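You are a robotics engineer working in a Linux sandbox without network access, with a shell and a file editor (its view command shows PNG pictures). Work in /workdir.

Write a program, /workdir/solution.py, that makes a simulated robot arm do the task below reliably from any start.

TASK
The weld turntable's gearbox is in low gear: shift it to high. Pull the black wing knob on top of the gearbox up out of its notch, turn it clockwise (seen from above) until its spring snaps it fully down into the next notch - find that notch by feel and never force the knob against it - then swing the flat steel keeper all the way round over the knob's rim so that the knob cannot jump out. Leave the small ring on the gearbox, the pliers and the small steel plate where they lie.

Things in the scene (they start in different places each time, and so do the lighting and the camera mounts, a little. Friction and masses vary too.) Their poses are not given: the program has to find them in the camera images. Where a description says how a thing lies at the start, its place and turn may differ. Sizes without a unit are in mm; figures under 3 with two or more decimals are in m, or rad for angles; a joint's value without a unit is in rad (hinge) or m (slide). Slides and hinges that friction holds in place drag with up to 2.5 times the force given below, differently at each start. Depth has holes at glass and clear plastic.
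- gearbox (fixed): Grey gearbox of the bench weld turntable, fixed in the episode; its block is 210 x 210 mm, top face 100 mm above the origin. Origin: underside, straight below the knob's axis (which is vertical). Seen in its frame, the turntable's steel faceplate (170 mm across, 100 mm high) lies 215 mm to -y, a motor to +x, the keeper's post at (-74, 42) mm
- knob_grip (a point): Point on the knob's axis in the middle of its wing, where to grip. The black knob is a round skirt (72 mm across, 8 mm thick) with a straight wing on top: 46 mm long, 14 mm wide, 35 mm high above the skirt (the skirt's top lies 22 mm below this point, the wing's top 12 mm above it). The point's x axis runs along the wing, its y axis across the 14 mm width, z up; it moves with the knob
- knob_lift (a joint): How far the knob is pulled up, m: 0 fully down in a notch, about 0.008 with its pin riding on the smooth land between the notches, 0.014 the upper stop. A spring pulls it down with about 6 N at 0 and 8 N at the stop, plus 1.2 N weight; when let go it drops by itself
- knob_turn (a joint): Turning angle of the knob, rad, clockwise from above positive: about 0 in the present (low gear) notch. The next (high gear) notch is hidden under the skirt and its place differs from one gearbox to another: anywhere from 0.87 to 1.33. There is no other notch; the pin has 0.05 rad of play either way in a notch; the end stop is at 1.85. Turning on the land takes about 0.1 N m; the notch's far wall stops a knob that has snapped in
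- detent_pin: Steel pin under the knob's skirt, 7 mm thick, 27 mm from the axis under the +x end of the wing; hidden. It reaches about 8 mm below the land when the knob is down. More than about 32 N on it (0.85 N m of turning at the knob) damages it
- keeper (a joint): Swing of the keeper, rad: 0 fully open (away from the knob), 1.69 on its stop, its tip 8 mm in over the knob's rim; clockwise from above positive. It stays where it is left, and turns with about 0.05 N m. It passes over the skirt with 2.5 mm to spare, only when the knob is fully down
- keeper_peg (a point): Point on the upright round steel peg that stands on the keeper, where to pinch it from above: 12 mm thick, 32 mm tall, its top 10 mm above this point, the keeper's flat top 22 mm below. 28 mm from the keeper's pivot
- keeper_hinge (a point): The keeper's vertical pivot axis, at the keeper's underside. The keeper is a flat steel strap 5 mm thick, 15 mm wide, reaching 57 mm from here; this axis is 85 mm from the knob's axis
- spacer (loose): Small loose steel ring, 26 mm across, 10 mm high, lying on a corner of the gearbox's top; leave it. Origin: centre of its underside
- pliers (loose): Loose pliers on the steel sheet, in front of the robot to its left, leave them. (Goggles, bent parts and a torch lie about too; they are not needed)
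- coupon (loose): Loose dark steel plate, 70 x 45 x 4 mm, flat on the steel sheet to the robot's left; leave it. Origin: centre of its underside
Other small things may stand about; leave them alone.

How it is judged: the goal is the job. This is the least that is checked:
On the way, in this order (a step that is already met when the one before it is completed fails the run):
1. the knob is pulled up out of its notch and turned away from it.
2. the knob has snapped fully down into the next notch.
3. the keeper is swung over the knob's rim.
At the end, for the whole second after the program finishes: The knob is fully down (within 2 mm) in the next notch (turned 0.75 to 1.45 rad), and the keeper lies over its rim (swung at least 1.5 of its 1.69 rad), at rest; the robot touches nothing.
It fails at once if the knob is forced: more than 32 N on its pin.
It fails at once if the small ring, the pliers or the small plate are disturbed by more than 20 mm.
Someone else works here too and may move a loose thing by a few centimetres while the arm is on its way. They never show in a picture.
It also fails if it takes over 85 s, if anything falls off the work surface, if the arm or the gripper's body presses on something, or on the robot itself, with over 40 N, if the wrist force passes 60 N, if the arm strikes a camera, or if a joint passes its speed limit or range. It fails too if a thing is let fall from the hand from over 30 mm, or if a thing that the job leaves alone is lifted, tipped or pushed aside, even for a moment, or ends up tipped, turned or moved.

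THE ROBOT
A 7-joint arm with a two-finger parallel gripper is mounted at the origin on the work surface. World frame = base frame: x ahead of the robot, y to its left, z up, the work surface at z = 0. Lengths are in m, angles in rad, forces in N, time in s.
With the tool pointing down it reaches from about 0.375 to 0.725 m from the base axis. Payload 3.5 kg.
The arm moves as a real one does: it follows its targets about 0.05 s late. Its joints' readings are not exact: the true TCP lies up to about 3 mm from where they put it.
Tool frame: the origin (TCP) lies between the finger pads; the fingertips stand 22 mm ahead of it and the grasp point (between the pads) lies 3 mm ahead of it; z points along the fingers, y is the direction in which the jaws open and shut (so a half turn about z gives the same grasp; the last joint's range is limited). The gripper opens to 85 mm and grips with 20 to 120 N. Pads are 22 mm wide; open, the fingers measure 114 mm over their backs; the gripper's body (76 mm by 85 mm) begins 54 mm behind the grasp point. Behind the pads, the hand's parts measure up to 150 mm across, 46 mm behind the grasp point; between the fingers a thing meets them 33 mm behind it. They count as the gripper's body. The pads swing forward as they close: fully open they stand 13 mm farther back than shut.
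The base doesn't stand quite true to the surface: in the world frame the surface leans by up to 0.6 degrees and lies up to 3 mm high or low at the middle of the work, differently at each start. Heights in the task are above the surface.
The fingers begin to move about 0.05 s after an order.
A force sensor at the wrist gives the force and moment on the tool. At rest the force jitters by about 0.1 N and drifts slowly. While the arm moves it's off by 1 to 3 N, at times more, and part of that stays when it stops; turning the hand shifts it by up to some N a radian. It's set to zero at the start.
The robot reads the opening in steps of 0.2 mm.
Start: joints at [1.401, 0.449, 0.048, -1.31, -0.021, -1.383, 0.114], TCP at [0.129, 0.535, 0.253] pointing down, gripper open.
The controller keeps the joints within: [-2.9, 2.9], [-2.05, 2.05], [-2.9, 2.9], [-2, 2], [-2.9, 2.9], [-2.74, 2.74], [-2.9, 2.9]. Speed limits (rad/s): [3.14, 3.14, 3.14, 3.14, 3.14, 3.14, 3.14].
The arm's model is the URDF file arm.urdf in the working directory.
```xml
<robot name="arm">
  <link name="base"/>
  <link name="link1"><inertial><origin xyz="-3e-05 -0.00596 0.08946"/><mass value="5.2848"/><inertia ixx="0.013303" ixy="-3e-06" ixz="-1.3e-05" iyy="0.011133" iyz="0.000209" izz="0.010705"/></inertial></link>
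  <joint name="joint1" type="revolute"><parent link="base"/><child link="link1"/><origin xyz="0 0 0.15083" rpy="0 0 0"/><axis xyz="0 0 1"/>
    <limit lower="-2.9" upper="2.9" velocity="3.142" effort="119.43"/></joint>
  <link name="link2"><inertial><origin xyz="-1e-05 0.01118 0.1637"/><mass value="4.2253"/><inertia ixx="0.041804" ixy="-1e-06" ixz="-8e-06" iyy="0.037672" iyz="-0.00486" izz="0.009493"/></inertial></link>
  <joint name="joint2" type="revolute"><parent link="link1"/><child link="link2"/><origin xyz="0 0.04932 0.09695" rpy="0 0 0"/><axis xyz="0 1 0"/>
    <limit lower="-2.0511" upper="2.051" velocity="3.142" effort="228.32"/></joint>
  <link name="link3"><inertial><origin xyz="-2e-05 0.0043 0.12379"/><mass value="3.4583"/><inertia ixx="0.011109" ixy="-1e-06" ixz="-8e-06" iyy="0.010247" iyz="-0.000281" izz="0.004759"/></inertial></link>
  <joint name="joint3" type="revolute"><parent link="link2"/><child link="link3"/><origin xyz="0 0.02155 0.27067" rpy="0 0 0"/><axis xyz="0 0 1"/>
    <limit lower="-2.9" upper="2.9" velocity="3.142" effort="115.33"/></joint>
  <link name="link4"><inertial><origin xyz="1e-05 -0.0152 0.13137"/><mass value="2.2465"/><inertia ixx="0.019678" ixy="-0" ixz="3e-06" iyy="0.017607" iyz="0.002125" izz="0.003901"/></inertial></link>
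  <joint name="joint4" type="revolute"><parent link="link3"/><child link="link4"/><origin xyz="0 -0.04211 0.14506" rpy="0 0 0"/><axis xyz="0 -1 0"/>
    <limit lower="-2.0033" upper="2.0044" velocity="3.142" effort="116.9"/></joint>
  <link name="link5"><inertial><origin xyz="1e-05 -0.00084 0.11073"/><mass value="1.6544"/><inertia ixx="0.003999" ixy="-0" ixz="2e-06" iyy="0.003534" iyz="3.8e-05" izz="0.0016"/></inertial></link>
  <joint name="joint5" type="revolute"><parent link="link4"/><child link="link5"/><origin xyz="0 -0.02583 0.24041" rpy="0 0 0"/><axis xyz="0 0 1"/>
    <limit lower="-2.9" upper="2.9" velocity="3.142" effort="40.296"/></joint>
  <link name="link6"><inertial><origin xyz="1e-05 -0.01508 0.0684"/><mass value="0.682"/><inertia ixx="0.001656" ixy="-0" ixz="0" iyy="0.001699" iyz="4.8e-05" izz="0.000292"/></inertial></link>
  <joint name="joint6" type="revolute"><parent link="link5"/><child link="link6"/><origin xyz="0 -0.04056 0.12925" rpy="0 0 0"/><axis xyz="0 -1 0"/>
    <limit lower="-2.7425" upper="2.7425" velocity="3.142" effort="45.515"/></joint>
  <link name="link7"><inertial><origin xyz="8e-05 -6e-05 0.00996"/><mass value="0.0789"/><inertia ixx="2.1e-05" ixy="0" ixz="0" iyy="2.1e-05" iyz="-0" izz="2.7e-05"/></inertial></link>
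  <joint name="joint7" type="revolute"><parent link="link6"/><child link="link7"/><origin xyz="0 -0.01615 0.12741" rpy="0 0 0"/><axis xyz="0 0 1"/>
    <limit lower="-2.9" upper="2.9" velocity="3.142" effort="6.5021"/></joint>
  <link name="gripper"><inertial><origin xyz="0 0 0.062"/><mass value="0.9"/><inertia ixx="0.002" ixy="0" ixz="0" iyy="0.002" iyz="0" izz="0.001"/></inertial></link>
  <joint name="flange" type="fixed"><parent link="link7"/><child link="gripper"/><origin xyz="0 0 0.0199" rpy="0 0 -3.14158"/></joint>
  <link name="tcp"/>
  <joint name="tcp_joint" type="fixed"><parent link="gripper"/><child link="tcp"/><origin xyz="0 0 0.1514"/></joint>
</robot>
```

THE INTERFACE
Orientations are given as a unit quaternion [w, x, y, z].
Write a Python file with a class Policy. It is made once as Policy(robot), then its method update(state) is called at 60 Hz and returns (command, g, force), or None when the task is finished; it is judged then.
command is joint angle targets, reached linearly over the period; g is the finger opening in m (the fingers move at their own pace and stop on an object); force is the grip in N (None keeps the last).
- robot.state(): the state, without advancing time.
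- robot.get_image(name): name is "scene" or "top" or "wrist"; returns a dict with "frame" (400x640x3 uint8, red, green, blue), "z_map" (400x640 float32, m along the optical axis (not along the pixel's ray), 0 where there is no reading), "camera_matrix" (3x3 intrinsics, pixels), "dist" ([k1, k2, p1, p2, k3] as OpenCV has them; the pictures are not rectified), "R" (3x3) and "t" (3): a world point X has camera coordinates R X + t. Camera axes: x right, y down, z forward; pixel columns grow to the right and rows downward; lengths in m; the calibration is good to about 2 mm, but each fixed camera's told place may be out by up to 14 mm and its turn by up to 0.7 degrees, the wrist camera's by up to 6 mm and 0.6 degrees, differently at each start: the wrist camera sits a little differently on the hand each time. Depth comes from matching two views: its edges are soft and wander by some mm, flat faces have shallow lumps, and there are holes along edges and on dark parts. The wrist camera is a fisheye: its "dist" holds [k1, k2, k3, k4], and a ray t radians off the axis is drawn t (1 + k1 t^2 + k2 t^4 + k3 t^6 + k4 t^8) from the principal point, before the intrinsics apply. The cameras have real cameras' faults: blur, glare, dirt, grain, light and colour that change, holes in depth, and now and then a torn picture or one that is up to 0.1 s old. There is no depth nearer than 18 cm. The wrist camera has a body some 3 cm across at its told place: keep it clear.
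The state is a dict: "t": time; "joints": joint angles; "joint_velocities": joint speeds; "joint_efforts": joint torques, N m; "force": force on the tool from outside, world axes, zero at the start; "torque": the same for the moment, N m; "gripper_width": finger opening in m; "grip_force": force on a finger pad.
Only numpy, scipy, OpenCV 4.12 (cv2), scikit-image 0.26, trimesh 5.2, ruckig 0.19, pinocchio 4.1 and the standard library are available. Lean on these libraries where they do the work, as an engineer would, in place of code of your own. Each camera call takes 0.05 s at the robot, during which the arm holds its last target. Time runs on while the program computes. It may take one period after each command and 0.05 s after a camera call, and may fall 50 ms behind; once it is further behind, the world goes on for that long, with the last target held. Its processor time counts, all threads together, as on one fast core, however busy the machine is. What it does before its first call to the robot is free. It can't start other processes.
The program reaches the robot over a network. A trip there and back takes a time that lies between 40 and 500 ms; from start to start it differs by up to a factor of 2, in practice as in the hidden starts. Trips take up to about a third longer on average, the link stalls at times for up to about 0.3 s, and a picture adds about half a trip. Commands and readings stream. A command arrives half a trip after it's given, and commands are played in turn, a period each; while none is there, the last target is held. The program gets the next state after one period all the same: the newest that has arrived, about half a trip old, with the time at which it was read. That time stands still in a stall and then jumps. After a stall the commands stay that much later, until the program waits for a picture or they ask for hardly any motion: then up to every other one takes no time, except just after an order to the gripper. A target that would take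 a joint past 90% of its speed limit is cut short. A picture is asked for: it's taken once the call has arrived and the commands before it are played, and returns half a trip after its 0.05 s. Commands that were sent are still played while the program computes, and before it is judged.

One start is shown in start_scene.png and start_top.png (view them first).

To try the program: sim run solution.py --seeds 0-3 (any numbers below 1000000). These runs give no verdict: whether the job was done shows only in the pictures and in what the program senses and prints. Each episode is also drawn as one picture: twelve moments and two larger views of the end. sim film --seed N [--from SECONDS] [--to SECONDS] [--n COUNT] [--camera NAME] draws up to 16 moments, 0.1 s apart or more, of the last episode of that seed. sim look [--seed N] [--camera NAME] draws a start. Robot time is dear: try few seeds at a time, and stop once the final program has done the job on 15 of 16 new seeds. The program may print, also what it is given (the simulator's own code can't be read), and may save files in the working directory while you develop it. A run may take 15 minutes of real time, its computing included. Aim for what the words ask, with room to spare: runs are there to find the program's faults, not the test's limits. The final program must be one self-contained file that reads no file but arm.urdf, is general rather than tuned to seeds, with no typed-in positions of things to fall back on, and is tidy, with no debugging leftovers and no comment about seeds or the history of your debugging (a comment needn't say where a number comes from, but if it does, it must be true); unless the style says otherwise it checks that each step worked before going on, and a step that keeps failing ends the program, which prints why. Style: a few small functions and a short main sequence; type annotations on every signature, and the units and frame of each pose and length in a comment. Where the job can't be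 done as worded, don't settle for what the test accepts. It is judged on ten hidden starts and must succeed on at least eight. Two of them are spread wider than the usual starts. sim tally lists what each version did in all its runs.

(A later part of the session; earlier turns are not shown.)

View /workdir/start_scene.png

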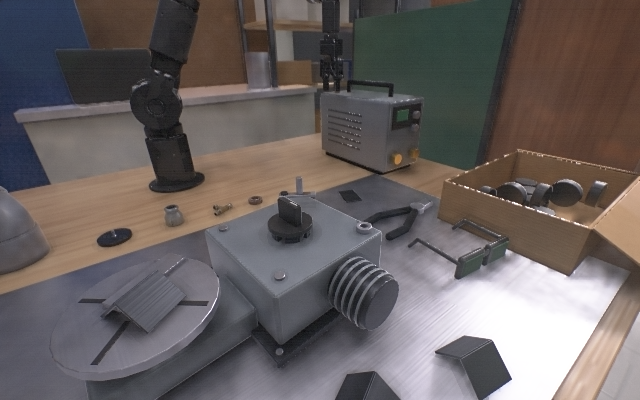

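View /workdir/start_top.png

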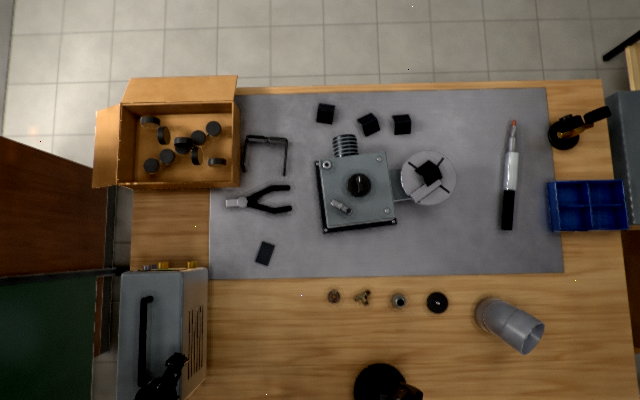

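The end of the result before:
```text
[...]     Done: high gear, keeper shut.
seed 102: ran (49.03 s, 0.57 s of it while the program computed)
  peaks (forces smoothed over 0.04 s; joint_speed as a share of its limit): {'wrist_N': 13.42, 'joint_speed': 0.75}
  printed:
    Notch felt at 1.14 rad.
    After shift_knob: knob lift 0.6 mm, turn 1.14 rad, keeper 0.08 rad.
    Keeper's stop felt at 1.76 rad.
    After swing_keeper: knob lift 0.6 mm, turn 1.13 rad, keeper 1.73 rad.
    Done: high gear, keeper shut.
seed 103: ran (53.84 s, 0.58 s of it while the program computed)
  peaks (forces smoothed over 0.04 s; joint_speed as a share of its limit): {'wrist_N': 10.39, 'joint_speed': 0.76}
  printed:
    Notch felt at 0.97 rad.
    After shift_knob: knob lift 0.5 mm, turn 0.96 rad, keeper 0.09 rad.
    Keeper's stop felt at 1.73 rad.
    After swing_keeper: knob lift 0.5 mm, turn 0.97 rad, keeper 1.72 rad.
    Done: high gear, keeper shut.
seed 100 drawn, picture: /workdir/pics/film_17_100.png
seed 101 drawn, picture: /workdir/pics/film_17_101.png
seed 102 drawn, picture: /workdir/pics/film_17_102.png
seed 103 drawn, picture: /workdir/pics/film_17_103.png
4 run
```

```bash
cd /workdir; cat solution.py; sim run solution.py --seeds 104-109
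```

```text
"""Shift the weld turntable's gearbox to high gear and secure the knob with its keeper.

Units are m, rad, s, N and N m. "World" is the robot's base frame. The "box frame" has its origin
where the knob's axis meets the gearbox's top face, z up that axis, the faceplate towards -y.
Yaws are anticlockwise from above; the knob's turn and the keeper's swing are clockwise.
"""
from collections import deque
from collections.abc import Callable, Generator
from typing import Any, NamedTuple

import cv2
import numpy as np
import pinocchio as pin
from scipy.optimize import least_squares

Command = tuple[np.ndarray, float, float]  # joint targets (rad), finger opening (m), grip (N)
Steps = Generator[Command, None, Any]  # yields one command per control period

PERIOD = 1 / 60  # s
LINK_DELAY = 0.8  # s allowed for a command's effect to show in the readings
TRIES = 3

# The gearbox: lengths in m, box frame.
BLOCK_SIDE, BLOCK_HEIGHT = 0.210, 0.100
FACEPLATE_Y, FACEPLATE_RADIUS = -0.215, 0.085
SKIRT_RADIUS, SKIRT_TOP, WING_TOP, WING_WIDTH = 0.036, 0.021, 0.055, 0.014
PIN_ARM, PIN_RADIUS = 0.027, 0.0035
HINGE = np.array([-0.074, 0.042])
KEEPER_LENGTH, KEEPER_TOP = 0.057, 0.0285
PEG_ARM, PEG_TOP, PEG_WIDTH = 0.028, 0.0605, 0.012
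PULL = 0.012  # m of lift: between the land and the upper stop
LAND_TURN = 0.52  # rad: the pin is over the land wherever the next notch is
FIRST_NOTCH, LAST_NOTCH, NOTCH_PLAY = 0.87, 1.33, 0.05  # rad of turn
KEEPER_STOP = 1.69  # rad of swing; the keeper then points at the knob's axis
KEEPER_OPEN_YAW = float(np.arctan2(-HINGE[1], -HINGE[0])) + KEEPER_STOP  # rad, box frame

# The hand: TCP heights in m, box frame.
VIEW_Z = 0.150  # keeps the gearbox beyond the wrist camera's least depth
CLEAR_Z = 0.105  # fingertips above wing and peg
KNOB_Z = SKIRT_TOP + 0.033  # fingertips 11 mm above the skirt
PEG_Z = PEG_TOP + 0.002  # fingertips 12 mm above the keeper
VIEW_REACH = 0.68  # m from the base axis, the farthest the hand goes at VIEW_Z
WIDE_OPEN, HALF_OPEN = 0.085, 0.036  # m between the pads
KNOB_GRIP, PEG_GRIP = 30.0, 20.0  # N
FORCE_LIMIT = 30.0  # N on the hand
TORQUE_LIMIT = 0.35  # N m on the knob
FEEL_SPEED = 0.08  # rad/s of the knob: slow enough to stop within the notch despite the link's delay


class Failure(Exception):
    """A step did not work; the message says why."""


class Sight(NamedTuple):
    """What one wrist picture shows."""

    box: pin.SE3  # box frame: m, world
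    lift: float  # of the knob, m
    turn: float  # of the knob, rad
    swing: float  # of the keeper, rad


# ---------------------------------------------------------------- seeing

def yawed(yaw: float) -> np.ndarray:
    """Rotation matrix for `yaw` (rad) about z."""
    return pin.rpy.rpyToMatrix(0.0, 0.0, float(yaw))


def wrap(angle: float, period: float, centre: float = 0.0) -> float:
    """`angle` moved by whole periods to lie nearest `centre` (all rad)."""
    return float((angle - centre + period / 2) % period - period / 2 + centre)


def point_cloud(image: dict, undistort: Callable[..., np.ndarray]) -> np.ndarray:
    """The picture's depth readings as N x 3 points (m, world)."""
    rows, cols = np.nonzero(image["z_map"])
    pixels = np.c_[cols, rows].astype(float)[:, None]
    rays = undistort(pixels, np.asarray(image["camera_matrix"]), np.asarray(image["dist"]))[:, 0]
    in_camera = np.c_[rays, np.ones(len(rays))] * image["z_map"][rows, cols, None]
    return (in_camera - image["t"]) @ image["R"]


def photograph(robot: Any, camera: str, measure: Callable[[np.ndarray], Any]) -> Any:
    """Apply `measure` to the points (m, world) that `camera` sees, with a new picture if it fails."""
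    undistort = cv2.fisheye.undistortPoints if camera == "wrist" else cv2.undistortPoints
    for _ in range(TRIES):
        try:
            return measure(point_cloud(robot.get_image(camera), undistort))
        except Failure as failure:
            reason = failure
    raise reason


def find_gearbox(points: np.ndarray) -> pin.SE3:
    """Rough box frame (m, world): match the outline of block and faceplate to world `points` (m)."""
    cell, span, half = 0.005, 1.1, 66  # grid cell (m), grid half-size (m), template half-size (cells)
    points = points[(np.abs(points[:, :2]) < span).all(axis=1)]
    top_z = np.median(points[np.abs(points[:, 2]) < 0.04, 2]) + BLOCK_HEIGHT  # m, world
    high = points[(points[:, 2] > top_z - 0.02) & (points[:, 2] < top_z + 0.07)]
    edges = np.arange(-span, span, cell)
    grid = (np.histogram2d(high[:, 0], high[:, 1], (edges, edges))[0] > 0).astype(np.float32)
    cells = np.stack(np.mgrid[-half:half + 1, -half:half + 1], axis=-1) * cell
    matches = []
    for yaw in np.radians(np.arange(-180, 180, 4)):
        local = cells @ yawed(yaw)[:2, :2]  # m, box frame
        outside = np.minimum(np.abs(local).max(axis=-1) - BLOCK_SIDE / 2,
                             np.hypot(local[..., 0], local[..., 1] - FACEPLATE_Y) - FACEPLATE_RADIUS)
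        template = np.select([outside < 0, outside < 0.04], [1, -1]) / np.sum(outside < 0)
        _, score, _, at = cv2.minMaxLoc(cv2.matchTemplate(grid, template.astype(np.float32), cv2.TM_CCORR))
        matches.append((score, yaw, at))
    score, yaw, (col, row) = max(matches)
    if score < 0.6:
        raise Failure(f"no gearbox in the top picture (best match {score:.2f})")
    return pin.SE3(yawed(yaw), np.r_[edges[[row + half, col + half]] + cell / 2, top_z])


def in_frame(frame: pin.SE3, points: np.ndarray) -> np.ndarray:
    """World points (m) in the coordinates of `frame` (m, world)."""
    return (points - frame.translation) @ frame.rotation


def layer(points: np.ndarray, z: float, depth: float, radius: float, name: str) -> np.ndarray:
    """The points within `depth` of height `z` and within `radius` of the z axis (m, their frame)."""
    found = points[(np.abs(points[:, 2] - z) < depth) & (np.hypot(points[:, 0], points[:, 1]) < radius)]
    if len(found) < 40:
        raise Failure(f"the wrist camera does not see the {name}")
    return found


def outline(points: np.ndarray, degrees: float) -> np.ndarray:
    """The xy (m, the points' frame) of the point farthest from the z axis in each sector of `degrees`."""
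    xy = points[np.argsort(-np.hypot(points[:, 0], points[:, 1])), :2]
    sector = np.degrees(np.arctan2(xy[:, 1], xy[:, 0])) // degrees
    return xy[np.unique(sector, return_index=True)[1]]


def fit(misfit: Callable[[np.ndarray], np.ndarray], guess: list[float]) -> np.ndarray:
    """Parameters that minimise the distances `misfit` (m), paying little heed to outliers."""
    rough = least_squares(misfit, guess, loss="soft_l1", f_scale=0.001).x
    return least_squares(misfit, rough, loss="cauchy", f_scale=0.001).x


def fit_block(points: np.ndarray, guess: pin.SE3) -> pin.SE3:
    """Box frame (m, world) from the plane and the square edge of the top face in world `points`."""
    local = layer(in_frame(guess, points), 0.0, 0.02, 0.17, "gearbox")
    middle = layer(local, 0.0, 0.02, 0.09, "gearbox")[::20]
    a, b, c = fit(lambda p: middle[:, :2] @ p[:2] + p[2] - middle[:, 2], [0.0, 0.0, 0.0])
    level = guess * pin.SE3(pin.exp3(np.array([b, -a, 0.0])), np.array([0.0, 0.0, c]))
    face = layer(in_frame(level, points), 0.0, 0.003, 0.17, "gearbox")
    edge = outline(face[np.abs(face[:, :2]).max(axis=1) < BLOCK_SIDE / 2 + 0.015], 3)
    x, y, yaw, _ = fit(lambda p: np.abs((edge - p[:2]) @ yawed(p[2])[:2, :2]).max(axis=1) - p[3],
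                       [0.0, 0.0, 0.0, BLOCK_SIDE / 2])
    return level * pin.SE3(yawed(yaw), np.array([x, y, 0.0]))


def skirt_height(points: np.ndarray) -> float:
    """Height of the skirt's top in `points` (both m, box frame)."""
    return float(np.median(layer(points, SKIRT_TOP + 0.006, 0.012, SKIRT_RADIUS - 0.004, "knob")[:, 2]))


def fit_box(points: np.ndarray, guess: pin.SE3) -> pin.SE3:
    """Box frame (m, world) in world `points`: the block's tilt and yaw, centred on the knob's skirt."""
    box = fit_block(points, fit_block(points, guess))
    for margin in (0.015, 0.005):  # m searched around the skirt
        local = in_frame(box, points)
        rim = outline(layer(local, skirt_height(local), 0.002, SKIRT_RADIUS + margin, "knob"), 12)
        centre = fit(lambda p: np.linalg.norm(rim - p, axis=1) - SKIRT_RADIUS, [0.0, 0.0])
        box = box * pin.SE3(np.eye(3), np.r_[centre, 0.0])
    if np.sum(np.abs(np.linalg.norm(rim - centre, axis=1) - SKIRT_RADIUS) < 0.003) < 15:  # half the sectors
        raise Failure("the wrist camera sees too little of the knob's rim")
    return box


def long_axis(points: np.ndarray) -> float:
    """Yaw (rad, up to a half turn) of the direction in which `points` (m, any frame) spread most."""
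    x, y = np.linalg.eigh(np.cov(points[:, :2].T))[1][:, 1]
    return float(np.arctan2(y, x))


def read_mechanism(points: np.ndarray, guess: pin.SE3) -> Sight:
    """Measure knob and keeper in world `points` (m); `guess` is the rough box frame (m, world)."""
    box = fit_box(points, guess)
    local = in_frame(box, points)
    lift = skirt_height(local) - SKIRT_TOP
    wing = layer(local, WING_TOP + lift, 0.003, SKIRT_RADIUS, "knob's wing")
    beside_knob = local[np.hypot(local[:, 0], local[:, 1]) > SKIRT_RADIUS + 0.004]
    strap = layer(beside_knob - np.r_[HINGE, 0.0], KEEPER_TOP, 0.002, KEEPER_LENGTH + 0.005, "keeper")
    x, y, _ = strap.mean(axis=0)  # m from the hinge
    return Sight(box, lift, wrap(-long_axis(wing), np.pi, FIRST_NOTCH),
                 KEEPER_OPEN_YAW - wrap(long_axis(strap), np.pi, np.arctan2(y, x)))


# ---------------------------------------------------------------- moving

def hand_pose(box: pin.SE3, xy: np.ndarray, z: float, yaw: float) -> pin.SE3:
    """TCP pose (m, world) pointing down at `xy`, `z` (m) with `yaw` (rad), all in the frame `box`."""
    return box * pin.SE3(yawed(yaw) @ np.diag([1.0, -1.0, -1.0]), np.r_[xy, z])


def raised(pose: pin.SE3, height: float) -> pin.SE3:
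    """`pose` (m, world) moved up by `height` (m)."""
    return pin.SE3(pose.rotation, pose.translation + [0.0, 0.0, height])


def ramp(start: float, end: float, speed: float) -> np.ndarray:
    """One value per period from `start` to `end` at `speed` (per s)."""
    return np.linspace(start, end, int(abs(end - start) / speed / PERIOD) + 2)[1:]


class Arm:
    """Cartesian control of the arm, and its newest readings."""

    def __init__(self, robot: Any) -> None:
        self.robot = robot
        self.model = pin.buildModelFromUrdf("arm.urdf")
        self.data = self.model.createData()
        self.tcp = self.model.getFrameId("tcp")
        self.state = robot.state()
        self.joints = np.array(self.state["joints"], dtype=float)  # targets, rad
        self.opening, self.grip = WIDE_OPEN, KNOB_GRIP
        self.wrenches: deque[np.ndarray] = deque(maxlen=6)
        self.bias = np.zeros((2, 3))

    def sense(self, state: dict) -> None:
        """Take in a new state."""
        self.state = state
        self.wrenches.append(np.array([state["force"], state["torque"]]))

    def wrench(self) -> np.ndarray:
        """Smoothed force (N) and moment (N m) on the hand, as two rows in world axes."""
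        return np.mean(self.wrenches, axis=0) - self.bias

    def pose_at(self, joints: np.ndarray) -> pin.SE3:
        """TCP pose (m, world) for `joints` (rad)."""
        pin.framesForwardKinematics(self.model, self.data, np.asarray(joints, dtype=float))
        return self.data.oMf[self.tcp].copy()

    def pose(self) -> pin.SE3:
        """Measured TCP pose (m, world)."""
        return self.pose_at(self.state["joints"])

    def step(self, goal: pin.SE3, limit: float = FORCE_LIMIT) -> Command:
        """Command for the nearby TCP pose `goal` (m, world); fails if the force passes `limit` (N)."""
        if np.linalg.norm(self.wrench()[0]) > limit:
            raise Failure(f"the hand met more than {limit:.0f} N")
        joints, free = self.joints.copy(), [0, 1, 3, 4, 5, 6]  # the redundant third joint stays put
        for _ in range(3):
            error = pin.log6(self.pose_at(joints).actInv(goal)).vector
            jacobian = pin.computeFrameJacobian(self.model, self.data, joints, self.tcp)
            joints[free] += np.linalg.solve(jacobian[:, free], error)
        if (np.any(np.abs(joints) > self.model.upperPositionLimit - 0.015)
                or np.any(np.abs(joints - self.joints) > 0.8 * self.model.velocityLimit * PERIOD)):
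            raise Failure("the arm cannot reach the place")
        self.joints = joints
        return joints, self.opening, self.grip

    def wait(self, seconds: float, until: Callable[[], bool] = lambda: False) -> Steps:
        """Hold still for `seconds`; return True early once `until` has held for 0.15 s of readings."""
        since = self.state["t"]
        for _ in range(round(seconds / PERIOD)):
            yield self.joints, self.opening, self.grip
            if not until():
                since = self.state["t"]
            elif self.state["t"] - since > 0.15:
                return True
        return False

    def move(self, goal: pin.SE3, speed: float = 0.15, limit: float = FORCE_LIMIT) -> Steps:
        """Move the TCP straight to `goal` (m, world) at a mean `speed` (m/s), within `limit` (N)."""
        start = self.pose_at(self.joints)
        shift, spin = goal.translation - start.translation, pin.log3(start.rotation.T @ goal.rotation)
        seconds = max(np.linalg.norm(shift) / speed, np.linalg.norm(spin) / 1.3, 0.5)
        for share in ramp(0.0, 1.0, 1 / seconds):
            eased = share * share * (3 - 2 * share)
            pose = pin.SE3(start.rotation @ pin.exp3(eased * spin), start.translation + eased * shift)
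            yield self.step(pose, limit)

    def settle(self) -> Steps:
        """Wait until the readings show the arm at rest on its target."""
        def arrived() -> bool:
            return (np.abs(self.state["joints"] - self.joints).max() < 0.012
                    and np.abs(self.state["joint_velocities"]).max() < 0.02)

        if not (yield from self.wait(3.0, arrived)):
            raise Failure("the arm does not come to rest on its target")

    def pinch(self, goal: pin.SE3, width: float, grip: float) -> Steps:
        """Go down to TCP pose `goal` (m, world) and close with `grip` (N) on a thing of `width` (m)."""
        self.bias = self.bias + self.wrench()
        yield from self.move(goal, 0.04, limit=10.0)
        yield from self.settle()
        self.bias = self.bias + self.wrench()
        self.opening, self.grip = 0.0, grip
        if not (yield from self.wait(3.0, lambda: self.holds(width))):
            raise Failure(f"the fingers closed to {self.state['gripper_width']:.4f} m, not {width} m")

    def holds(self, width: float) -> bool:
        """Whether the fingers squeeze a thing of `width` (m)."""
        return abs(self.state["gripper_width"] - width) < 0.0025 and self.state["grip_force"] > self.grip / 2

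    def let_go(self, box: pin.SE3) -> Steps:
        """Open the fingers and rise clear of the gearbox (`box`: m, world)."""
        self.opening = HALF_OPEN
        if not (yield from self.wait(3.0, lambda: self.state["gripper_width"] > HALF_OPEN - 0.01)):
            raise Failure("the fingers do not open")
        pose = self.pose_at(self.joints)
        rise = max(CLEAR_Z - box.actInv(pose).translation[2], 0.0)  # m
        yield from self.move(raised(pose, rise), 0.07, limit=np.inf)


class HeldKnob:
    """Moves of the knob while it is in the fingers."""

    def __init__(self, arm: Arm, box: pin.SE3) -> None:
        self.arm, self.box = arm, box  # box frame: m, world
        self.xy, self.lift, self.turn = self.measured()  # the hand's target

    def measured(self) -> tuple[np.ndarray, float, float]:
        """The hand's xy (m, box frame), and the knob's lift (m) and turn (rad) that go with its pose."""
        pose = self.box.actInv(self.arm.pose())
        turn = -np.arctan2(pose.rotation[1, 0], pose.rotation[0, 0])
        return pose.translation[:2].copy(), pose.translation[2] - KNOB_Z, turn

    def load(self) -> float:
        """How hard the knob pulls the hand down (N)."""
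        return -self.arm.wrench()[0, 2]

    def step(self) -> Command:
        """Command for the present lift and turn; sideways the hand gives way to the knob's bearing."""
        force, moment = self.arm.wrench() @ self.box.rotation
        if abs(moment[2]) > TORQUE_LIMIT:
            raise Failure(f"the knob resists with {moment[2]:.2f} N m at {self.turn:.2f} rad")
        slack = self.measured()[0] + 5e-5 * force[:2]  # m, box frame
        self.xy += (slack - self.xy) * PERIOD / 0.5
        return self.arm.step(hand_pose(self.box, self.xy, KNOB_Z + self.lift, -self.turn))

    def carry(self) -> Command:
        """Like `step`, but making up for the arm's sag so that the knob stays at the lift PULL."""
        self.lift = min(self.lift + (PULL - self.measured()[1]) * PERIOD / 1.5, PULL + 0.005)
        return self.step()

    def pull_out(self) -> Steps:
        """Lift the pin out of its notch and carry it over the land."""
        for self.lift in ramp(self.lift, PULL, 0.008):
            yield self.step()
        yield from self.arm.wait(LINK_DELAY / 2)
        for _ in range(round(5.0 / PERIOD)):
            if self.measured()[1] > PULL - 0.0012 and self.load() > 4.0:
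                break
            yield self.carry()
        else:
            raise Failure("the knob did not come up with the hand")
        for self.turn in ramp(self.turn, LAND_TURN, 2 * FEEL_SPEED):
            yield self.carry()

    def follow_spring(self, floor: float) -> Steps:
        """Sink with the spring's pull; return True at the lift `floor` (m), False if the pin rests first."""
        for _ in range(round(15.0 / PERIOD)):
            if self.measured()[1] < floor:
                return True
            if self.load() < 3.0:
                return False
            self.lift -= 8e-5 * (self.load() + 2.0) * PERIOD
            yield self.step()
        raise Failure("the knob neither sinks nor comes to rest on the land")

    def turn_to_edge(self) -> Steps:
        """Slide the pin along the land until it starts to sink or the spring pulls on the hand again."""
        recent: deque[tuple[float, float]] = deque(maxlen=round(1.5 / PERIOD))  # load (N), lift (m)
        for self.turn in ramp(self.turn, LAST_NOTCH + NOTCH_PLAY, FEEL_SPEED):
            yield self.step()
            recent.append((self.load(), self.measured()[1]))
            loads, lifts = np.transpose(recent)
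            if loads[-1] - loads.min() > 4.0 or lifts.max() - lifts[-1] > 0.0006:
                return
        raise Failure("no notch was felt")

    def seek_notch(self) -> Steps:
        """Set the pin down on the land, feel for the next notch and let the pin's tip into it."""
        if (yield from self.follow_spring(0.004)):
            raise Failure("there is no land under the pin")
        yield from self.arm.wait(LINK_DELAY)
        land = self.measured()[1]  # m of lift
        for _ in range(TRIES):
            yield from self.turn_to_edge()
            _, lift, turn = self.measured()
            sunk = np.clip(land - lift, 0.0002, PIN_RADIUS)  # m
            past_edge = np.sqrt(sunk * (2 * PIN_RADIUS - sunk))  # m, for a ball-ended pin
            middle = turn + (PIN_RADIUS - past_edge) / PIN_ARM + NOTCH_PLAY  # rad, of the notch
            for self.turn in ramp(self.turn, middle, FEEL_SPEED):
                yield self.step()
            if (yield from self.follow_spring(land - 0.0025)):
                return
        raise Failure("the pin does not go down into the notch")


# ---------------------------------------------------------------- the job

def look(arm: Arm, box: pin.SE3, measure: Callable[[np.ndarray, pin.SE3], Any], side: int = 1) -> Steps:
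    """Apply `measure` to a wrist picture taken from the +y or -y `side` of `box` (m, world)."""
    x, y, _ = box.translation @ box.rotation  # m, box axes: from the base to the gearbox
    bearing = np.arctan2(y, x)
    twist = pin.SE3(yawed(bearing - np.clip(bearing, -0.9, 0.9)), np.zeros(3))  # keeps joint 7 in range
    view = hand_pose(box * twist, np.array([0.0, -0.015 * side]), VIEW_Z, side * (np.pi / 2 - 0.01))
    view.translation[:2] *= min(1.0, VIEW_REACH / np.linalg.norm(view.translation[:2]))
    arm.opening = WIDE_OPEN
    yield from arm.move(view, 0.25)
    yield from arm.settle()
    return photograph(arm.robot, "wrist", lambda points: measure(points, box))


def survey(arm: Arm) -> Steps:
    """Return the box frame (m, world) and a sight; opposite views cancel the camera's mounting error."""
    rough = yield from look(arm, photograph(arm.robot, "top", find_gearbox), fit_box)
    sight = yield from look(arm, rough, read_mechanism)
    opposite = yield from look(arm, rough, fit_box, side=-1)
    return pin.SE3.Interpolate(sight.box, opposite, 0.5), sight


def in_high_gear(sight: Sight) -> bool:
    """Whether the knob is seen fully down, at a turn where the next notch can be."""
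    return sight.lift < 0.002 and FIRST_NOTCH - 2 * NOTCH_PLAY < sight.turn < LAST_NOTCH + 2 * NOTCH_PLAY


def keeper_shut(sight: Sight) -> bool:
    """Whether the keeper is seen on its stop, to the camera's accuracy, over the seated knob."""
    return in_high_gear(sight) and sight.swing > KEEPER_STOP - 0.08


def shift_knob(arm: Arm, box: pin.SE3, sight: Sight) -> Steps:
    """Bring the knob into the mouth of the next notch, where it snaps down when let go (`box`: m, world)."""
    grasp = hand_pose(box, np.zeros(2), KNOB_Z + sight.lift, -sight.turn)
    arm.opening = HALF_OPEN
    yield from arm.move(raised(grasp, CLEAR_Z - KNOB_Z))
    yield from arm.pinch(grasp, WING_WIDTH, KNOB_GRIP)
    knob = HeldKnob(arm, box)
    yield from knob.pull_out()
    yield from knob.seek_notch()
    print(f"Notch felt at {knob.turn:.2f} rad.")


def peg_pose(box: pin.SE3, swing: float) -> pin.SE3:
    """TCP pose that pinches the peg across the keeper at `swing` (rad); it and `box` in m, world."""
    yaw = KEEPER_OPEN_YAW - swing
    return hand_pose(box, HINGE + PEG_ARM * yawed(yaw)[:2, 0], PEG_Z, yaw)


def swing_keeper(arm: Arm, box: pin.SE3, sight: Sight) -> Steps:
    """Lead the keeper round by its peg until its stop is felt (`box`: m, world)."""
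    grasp = peg_pose(box, sight.swing)
    arm.opening = HALF_OPEN
    yield from arm.move(raised(grasp, CLEAR_Z - PEG_Z))
    yield from arm.pinch(grasp, PEG_WIDTH, PEG_GRIP)
    near = max(sight.swing, KEEPER_STOP - 0.15)  # rad; slow from here on
    for swing in np.r_[ramp(sight.swing, near, 0.45), ramp(near, KEEPER_STOP + 0.25, 0.08)]:
        yield arm.step(peg_pose(box, swing))
        force, moment = arm.wrench()
        lever = PEG_ARM * arm.pose().rotation[:, 0]  # m, world axes: hinge to peg
        if swing > near and (moment + np.cross(lever, force))[2] > 0.28:  # N m, over twice the most drag
            print(f"Keeper's stop felt at {swing:.2f} rad.")
            return
    raise Failure("the keeper's stop was not felt")


def achieve(arm: Arm, box: pin.SE3, sight: Sight, action: Callable[[Arm, pin.SE3, Sight], Steps],
            done: Callable[[Sight], bool]) -> Steps:
    """Repeat `action` until the camera shows it `done`, and return that sight (`box`: m, world)."""
    for _ in range(TRIES):
        try:
            yield from action(arm, box, sight)
        except Failure as failure:
            print(f"{action.__name__}: {failure}.")
        yield from arm.let_go(box)
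        sight = yield from look(arm, box, read_mechanism)
        print(f"After {action.__name__}: knob lift {sight.lift * 1000:.1f} mm, "
              f"turn {sight.turn:.2f} rad, keeper {sight.swing:.2f} rad.")
        if done(sight):
            return sight
    raise Failure(f"{action.__name__} failed {TRIES} times")


def job(arm: Arm) -> Steps:
    """The main sequence."""
    try:
        yield from arm.move(raised(arm.pose(), 0.09))  # m, clear of what stands by the start
        box, sight = yield from survey(arm)
        sight = yield from achieve(arm, box, sight, shift_knob, in_high_gear)
        yield from achieve(arm, box, sight, swing_keeper, keeper_shut)
        print("Done: high gear, keeper shut.")
    except Failure as failure:
        print(f"Stopped: {failure}.")


class Policy:
    """Plays the job, one command per update."""

    def __init__(self, robot: Any) -> None:
        self.arm = Arm(robot)
        self.steps = job(self.arm)

    def update(self, state: dict) -> Command | None:
        """The next command, or None when the job is over."""
        self.arm.sense(state)
        return next(self.steps, None)
seed 104: ran (55.35 s, 0.61 s of it while the program computed)
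  peaks (forces smoothed over 0.04 s; joint_speed as a share of its limit): {'wrist_N': 11.74, 'joint_speed': 0.68}
  printed:
    Notch felt at 1.06 rad.
    After shift_knob: knob lift 0.6 mm, turn 1.06 rad, keeper 0.13 rad.
    Keeper's stop felt at 1.74 rad.
    After swing_keeper: knob lift 0.6 mm, turn 1.06 rad, keeper 1.72 rad.
    Done: high gear, keeper shut.
seed 105: ran (53.48 s, 0.56 s of it while the program computed)
  peaks (forces smoothed over 0.04 s; joint_speed as a share of its limit): {'wrist_N': 15.31, 'joint_speed': 0.76}
  printed:
    Notch felt at 0.98 rad.
    After shift_knob: knob lift 0.6 mm, turn 0.96 rad, keeper 0.17 rad.
    Keeper's stop felt at 1.75 rad.
    After swing_keeper: knob lift 0.6 mm, turn 0.97 rad, keeper 1.72 rad.
    Done: high gear, keeper shut.
seed 106: ran (54.55 s, 0.6 s of it while the program computed)
  peaks (forces smoothed over 0.04 s; joint_speed as a share of its limit): {'wrist_N': 12.46, 'joint_speed': 0.76}
  printed:
    Notch felt at 1.27 rad.
    After shift_knob: knob lift 0.5 mm, turn 1.26 rad, keeper 0.27 rad.
    Keeper's stop felt at 1.75 rad.
    After swing_keeper: knob lift 0.5 mm, turn 1.26 rad, keeper 1.72 rad.
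    Done: high gear, keeper shut.
seed 107: ran (55.3 s, 0.57 s of it while the program computed)
  peaks (forces smoothed over 0.04 s; joint_speed as a share of its limit): {'wrist_N': 14.88, 'joint_speed': 0.73}
  printed:
    Notch felt at 1.20 rad.
    After shift_knob: knob lift 0.6 mm, turn 1.21 rad, keeper 0.10 rad.
    Keeper's stop felt at 1.76 rad.
    After swing_keeper: knob lift 0.6 mm, turn 1.22 rad, keeper 1.72 rad.
    Done: high gear, keeper shut.
seed 108: ran (53.63 s, 0.57 s of it while the program computed)
  peaks (forces smoothed over 0.04 s; joint_speed as a share of its limit): {'wrist_N': 11.06, 'joint_speed': 0.74}
  printed:
    Notch felt at 1.05 rad.
    After shift_knob: knob lift 0.5 mm, turn 1.05 rad, keeper 0.13 rad.
    Keeper's stop felt at 1.75 rad.
    After swing_keeper: knob lift 0.6 mm, turn 1.06 rad, keeper 1.71 rad.
    Done: high gear, keeper shut.
seed 109: ran (51.5 s, 0.55 s of it while the program computed)
  peaks (forces smoothed over 0.04 s; joint_speed as a share of its limit): {'wrist_N': 10.52, 'joint_speed': 0.73}
  printed:
    Notch felt at 1.28 rad.
    After shift_knob: knob lift 0.4 mm, turn 1.28 rad, keeper 0.19 rad.
    Keeper's stop felt at 1.76 rad.
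    After swing_keeper: knob lift 0.4 mm, turn 1.28 rad, keeper 1.70 rad.
    Done: high gear, keeper shut.
seed 104 drawn, picture: /workdir/pics/film_23_104.png
seed 105 drawn, picture: /workdir/pics/film_23_105.png
seed 106 drawn, picture: /workdir/pics/film_23_106.png
seed 107 drawn, picture: /workdir/pics/film_23_107.png
seed 108 drawn, picture: /workdir/pics/film_23_108.png
seed 109 drawn, picture: /workdir/pics/film_23_109.png
6 run
```

```bash
cd /workdir; sim run solution.py --seeds 110-115; sim tally; python - <<'E'
import cv2,glob,numpy as np
I=[cv2.resize(cv2.imread(glob.glob(f'pics/film_*_{s}.png')[0])[675:],(900,338)) for s in range(100,116)]
for k in (0,1): cv2.imwrite(f'm{k}.png',np.vstack([np.hstack(I[i:i+2]) for i in range(8*k,8*k+8,2)]))
E
```

View /workdir/m0.png

View /workdir/m1.png

```text
seed 110: ran (55.43 s, 0.55 s of it while the program computed)
  peaks (forces smoothed over 0.04 s; joint_speed as a share of its limit): {'wrist_N': 12.8, 'joint_speed': 0.75}
  printed:
    Notch felt at 1.18 rad.
    After shift_knob: knob lift 0.5 mm, turn 1.17 rad, keeper 0.16 rad.
    Keeper's stop felt at 1.76 rad.
    After swing_keeper: knob lift 0.6 mm, turn 1.17 rad, keeper 1.72 rad.
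    Done: high gear, keeper shut.
seed 111: ran (54.5 s, 0.59 s of it while the program computed)
  peaks (forces smoothed over 0.04 s; joint_speed as a share of its limit): {'wrist_N': 10.6, 'joint_speed': 0.76}
  printed:
    Notch felt at 0.99 rad.
    After shift_knob: knob lift 0.5 mm, turn 0.99 rad, keeper 0.10 rad.
    Keeper's stop felt at 1.77 rad.
    After swing_keeper: knob lift 0.6 mm, turn 0.96 rad, keeper 1.72 rad.
    Done: high gear, keeper shut.
seed 112: ran (51.69 s, 0.62 s of it while the program computed)
  peaks (forces smoothed over 0.04 s; joint_speed as a share of its limit): {'wrist_N': 10.7, 'joint_speed': 0.75}
  printed:
    Notch felt at 0.95 rad.
    After shift_knob: knob lift 0.5 mm, turn 0.93 rad, keeper 0.06 rad.
    Keeper's stop felt at 1.75 rad.
    After swing_keeper: knob lift 0.5 mm, turn 0.94 rad, keeper 1.72 rad.
    Done: high gear, keeper shut.
seed 113: ran (45.54 s, 0.57 s of it while the program computed)
  peaks (forces smoothed over 0.04 s; joint_speed as a share of its limit): {'wrist_N': 16.42, 'joint_speed': 0.73}
  printed:
    Notch felt at 1.02 rad.
    After shift_knob: knob lift 0.6 mm, turn 1.03 rad, keeper 0.29 rad.
    Keeper's stop felt at 1.72 rad.
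    After swing_keeper: knob lift 0.6 mm, turn 1.02 rad, keeper 1.71 rad.
    Done: high gear, keeper shut.
seed 114: ran (57.75 s, 0.53 s of it while the program computed)
  peaks (forces smoothed over 0.04 s; joint_speed as a share of its limit): {'wrist_N': 10.69, 'joint_speed': 0.7}
  printed:
    Notch felt at 1.28 rad.
    After shift_knob: knob lift 0.5 mm, turn 1.28 rad, keeper 0.02 rad.
    Keeper's stop felt at 1.75 rad.
    After swing_keeper: knob lift 0.6 mm, turn 1.27 rad, keeper 1.72 rad.
    Done: high gear, keeper shut.
seed 115: ran (53.49 s, 0.49 s of it while the program computed)
  peaks (forces smoothed over 0.04 s; joint_speed as a share of its limit): {'wrist_N': 12.34, 'joint_speed': 0.74}
  printed:
    Notch felt at 1.22 rad.
    After shift_knob: knob lift 0.4 mm, turn 1.23 rad, keeper 0.23 rad.
    Keeper's stop felt at 1.72 rad.
    After swing_keeper: knob lift 0.5 mm, turn 1.23 rad, keeper 1.72 rad.
    Done: high gear, keeper shut.
seed 110 drawn, picture: /workdir/pics/film_29_110.png
seed 111 drawn, picture: /workdir/pics/film_29_111.png
seed 112 drawn, picture: /workdir/pics/film_29_112.png
seed 113 drawn, picture: /workdir/pics/film_29_113.png
seed 114 drawn, picture: /workdir/pics/film_29_114.png
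seed 115 drawn, picture: /workdir/pics/film_29_115.png
6 run
version 1, probe.py: 2 runs, on seeds 1-2; peak wrist force 1 N, highest fall 0 mm, largest shift of a thing to be left alone 0 mm
version 2, e1.py: 2 runs, on seeds 1-2; peak wrist force 1 N, highest fall 0 mm, largest shift of a thing to be left alone 0 mm
version 3, e1.py: 2 runs, on seeds 1-2; peak wrist force 23 N, highest fall 0 mm, largest shift of a thing to be left alone 0 mm
version 4, dev.py: 3 runs, on seeds 2-4; peak wrist force 14 N, highest fall 0 mm, largest shift of a thing to be left alone 0 mm
version 5, dev.py: 4 runs, on seeds 4-7; peak wrist force 17 N, highest fall 0 mm, largest shift of a thing to be left alone 0 mm
version 6, solution.py as it stands: 16 runs, on seeds 100-115; peak wrist force 16 N, highest fall 0 mm, largest shift of a thing to be left alone 0 mm
```

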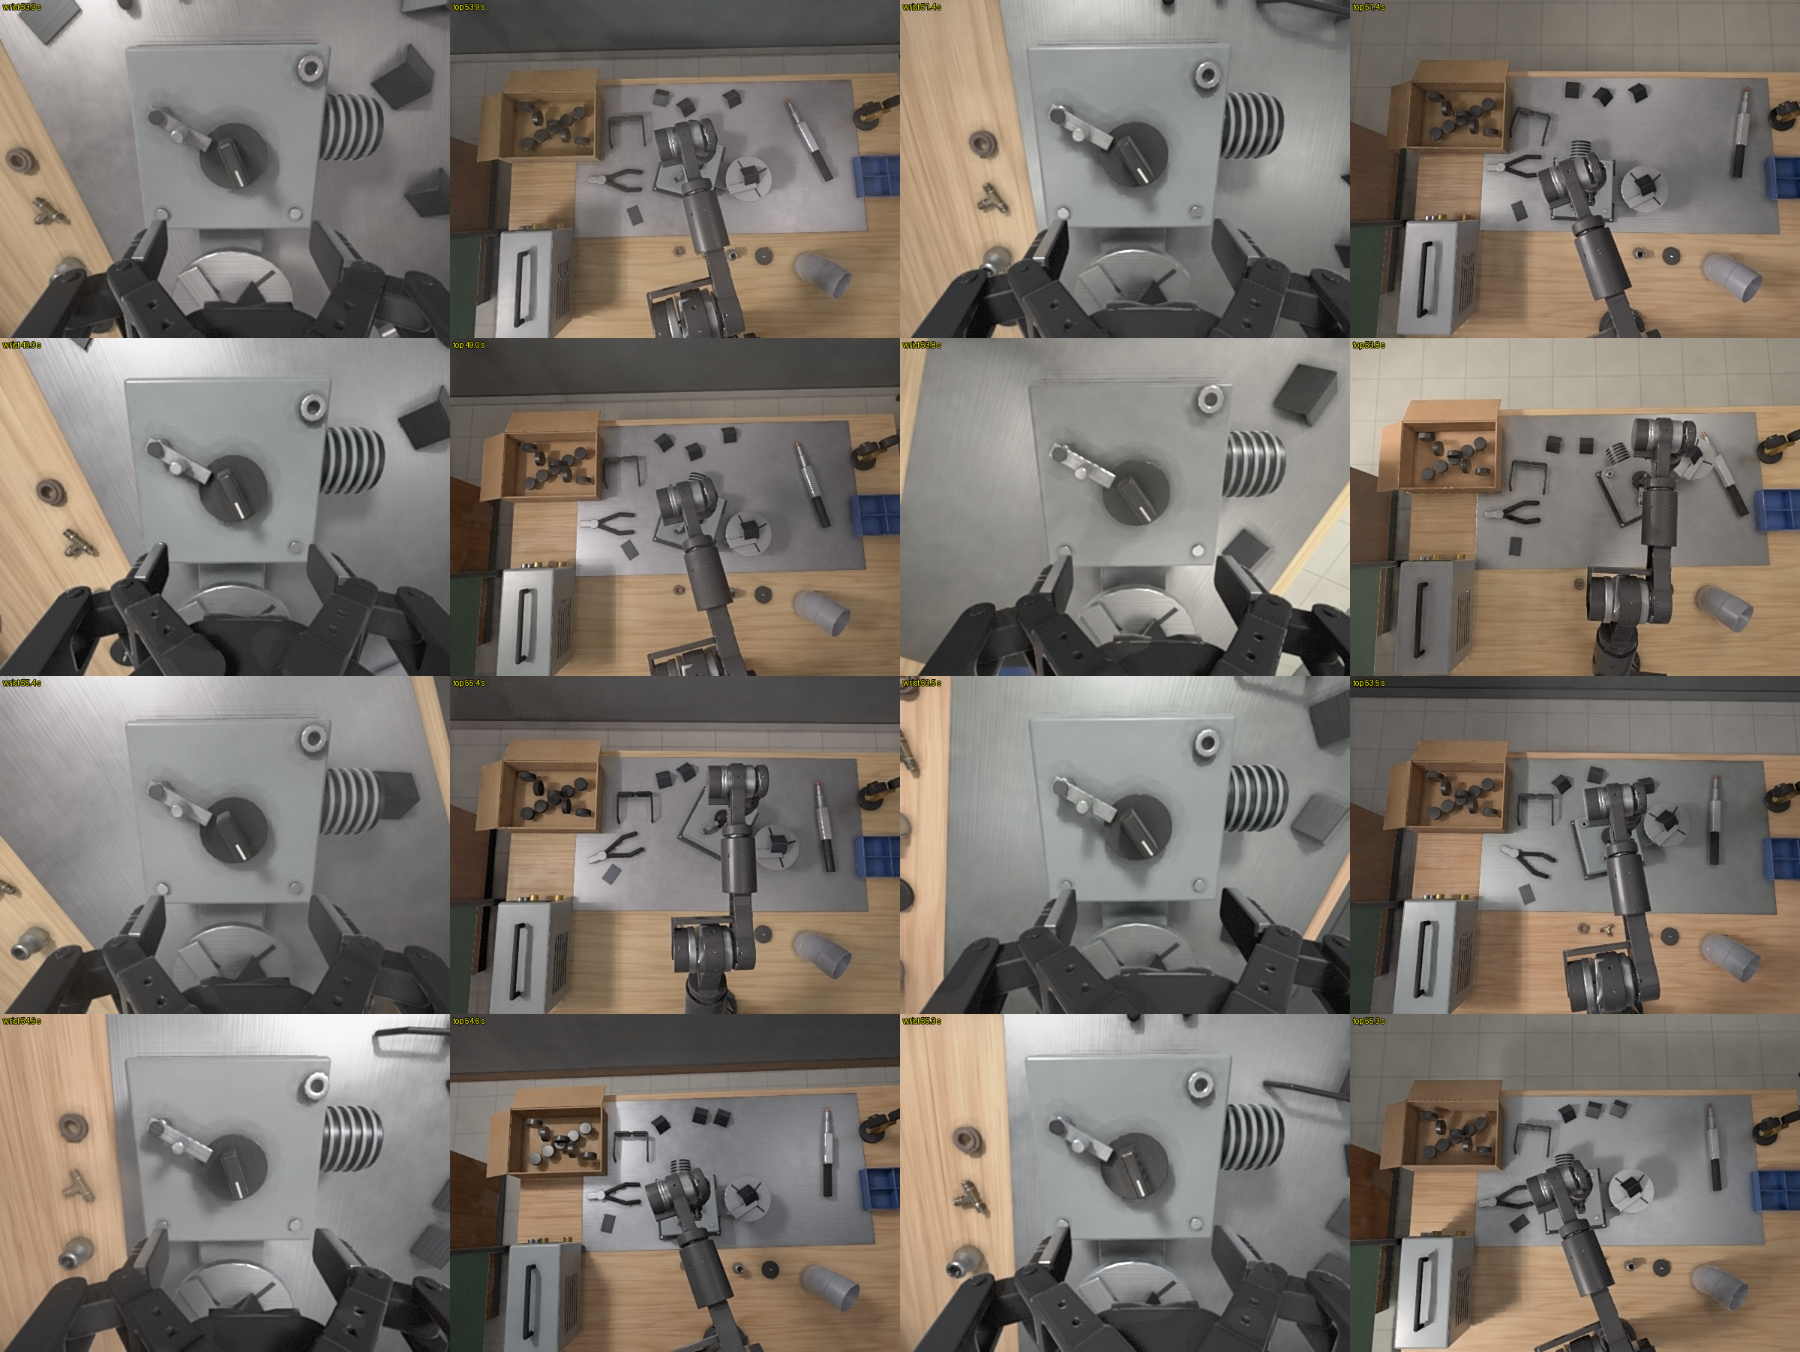

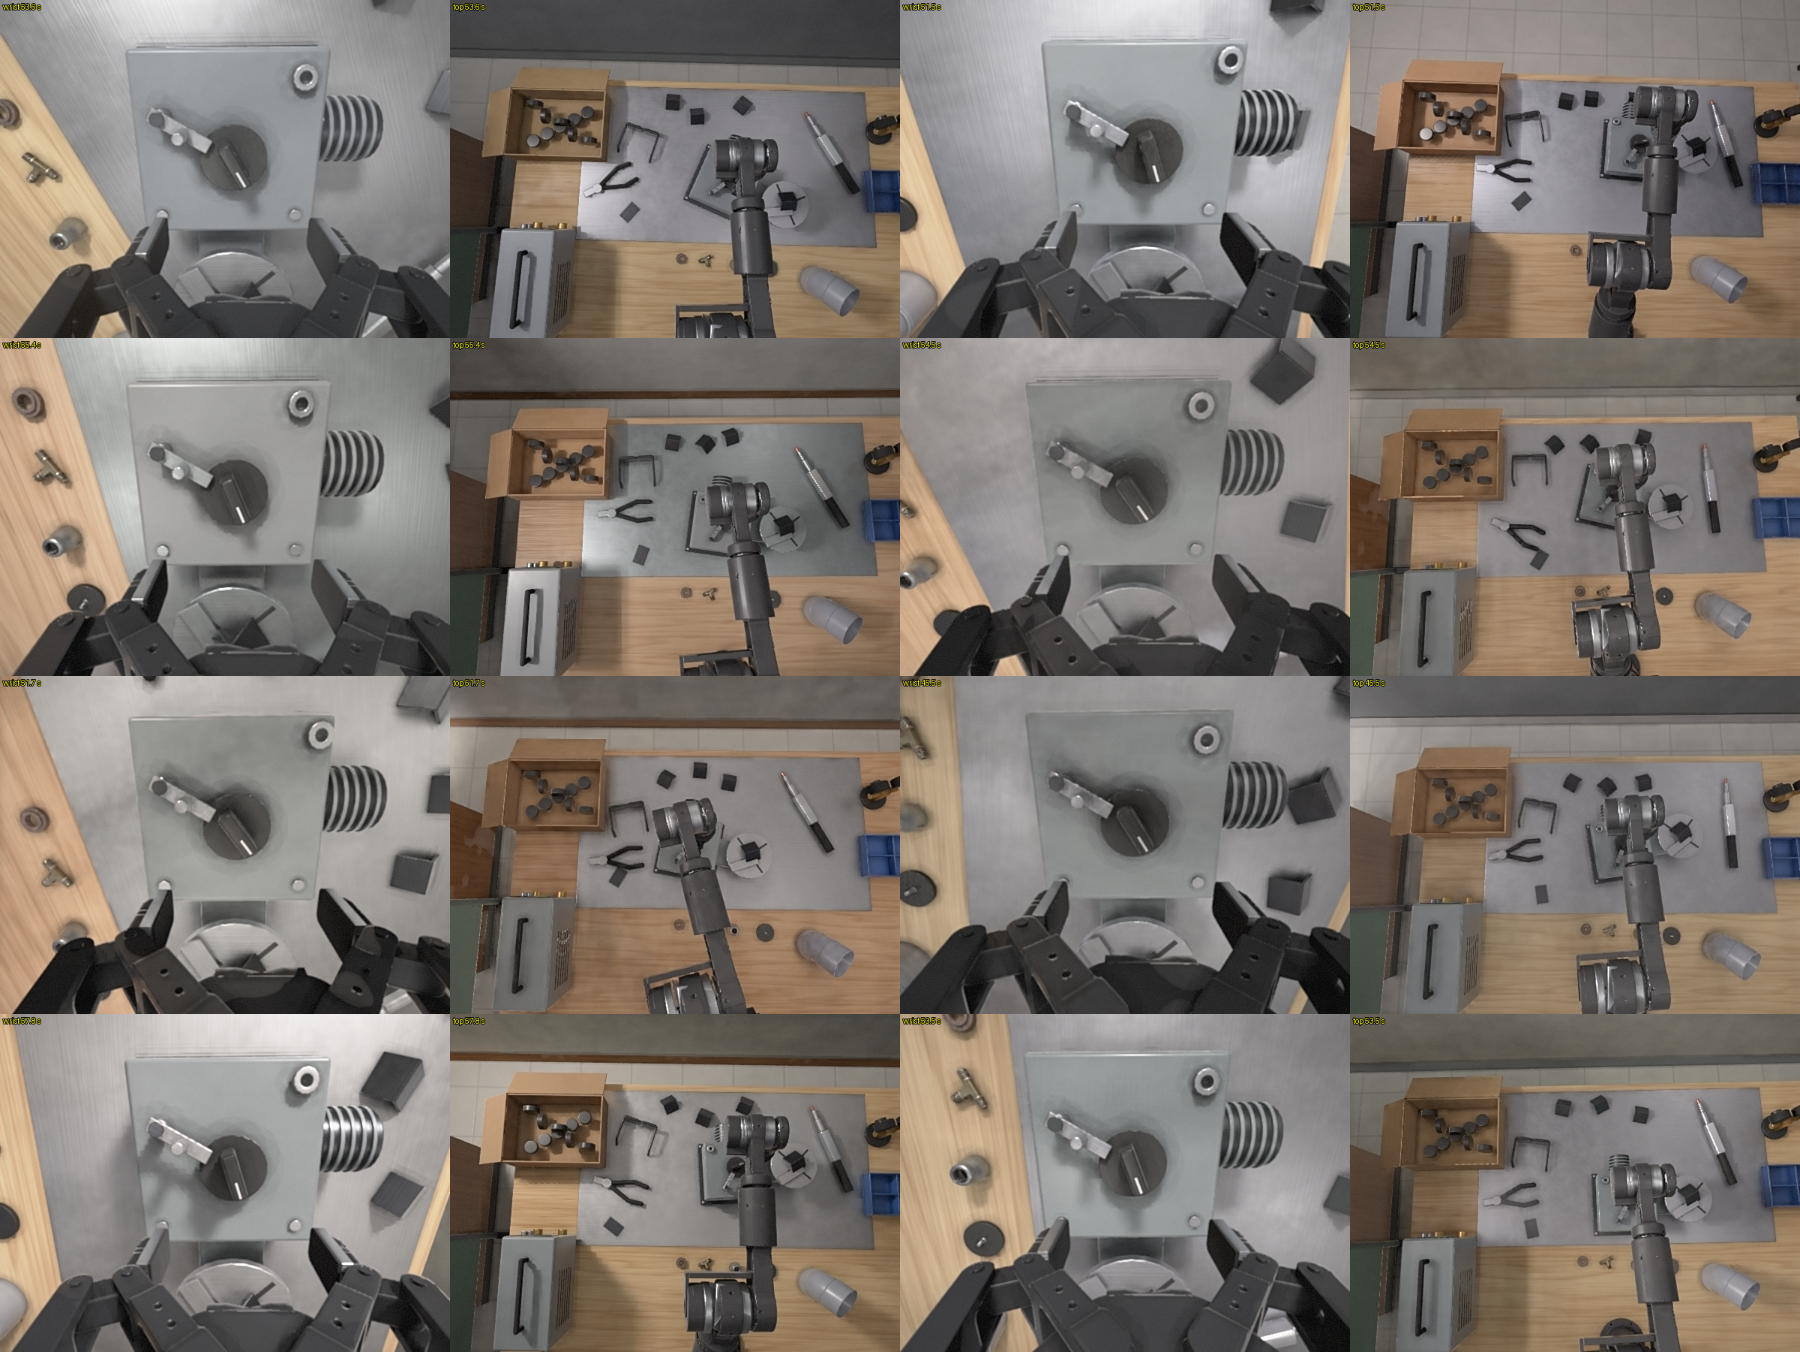

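```bash
cd /workdir; rm -rf data __pycache__ probe.py v.py v2.py head.py t.py exp.py e1.py l.py tail.py dev.py a.py k.py m.png m0.png m1.png; ls; sim tally | tail -1
```

```text
arm.urdf
pics
solution.py
start_scene.png
start_top.png
version 6, solution.py as it stands: 16 runs, on seeds 100-115; peak wrist force 16 N, highest fall 0 mm, largest shift of a thing to be left alone 0 mm
```

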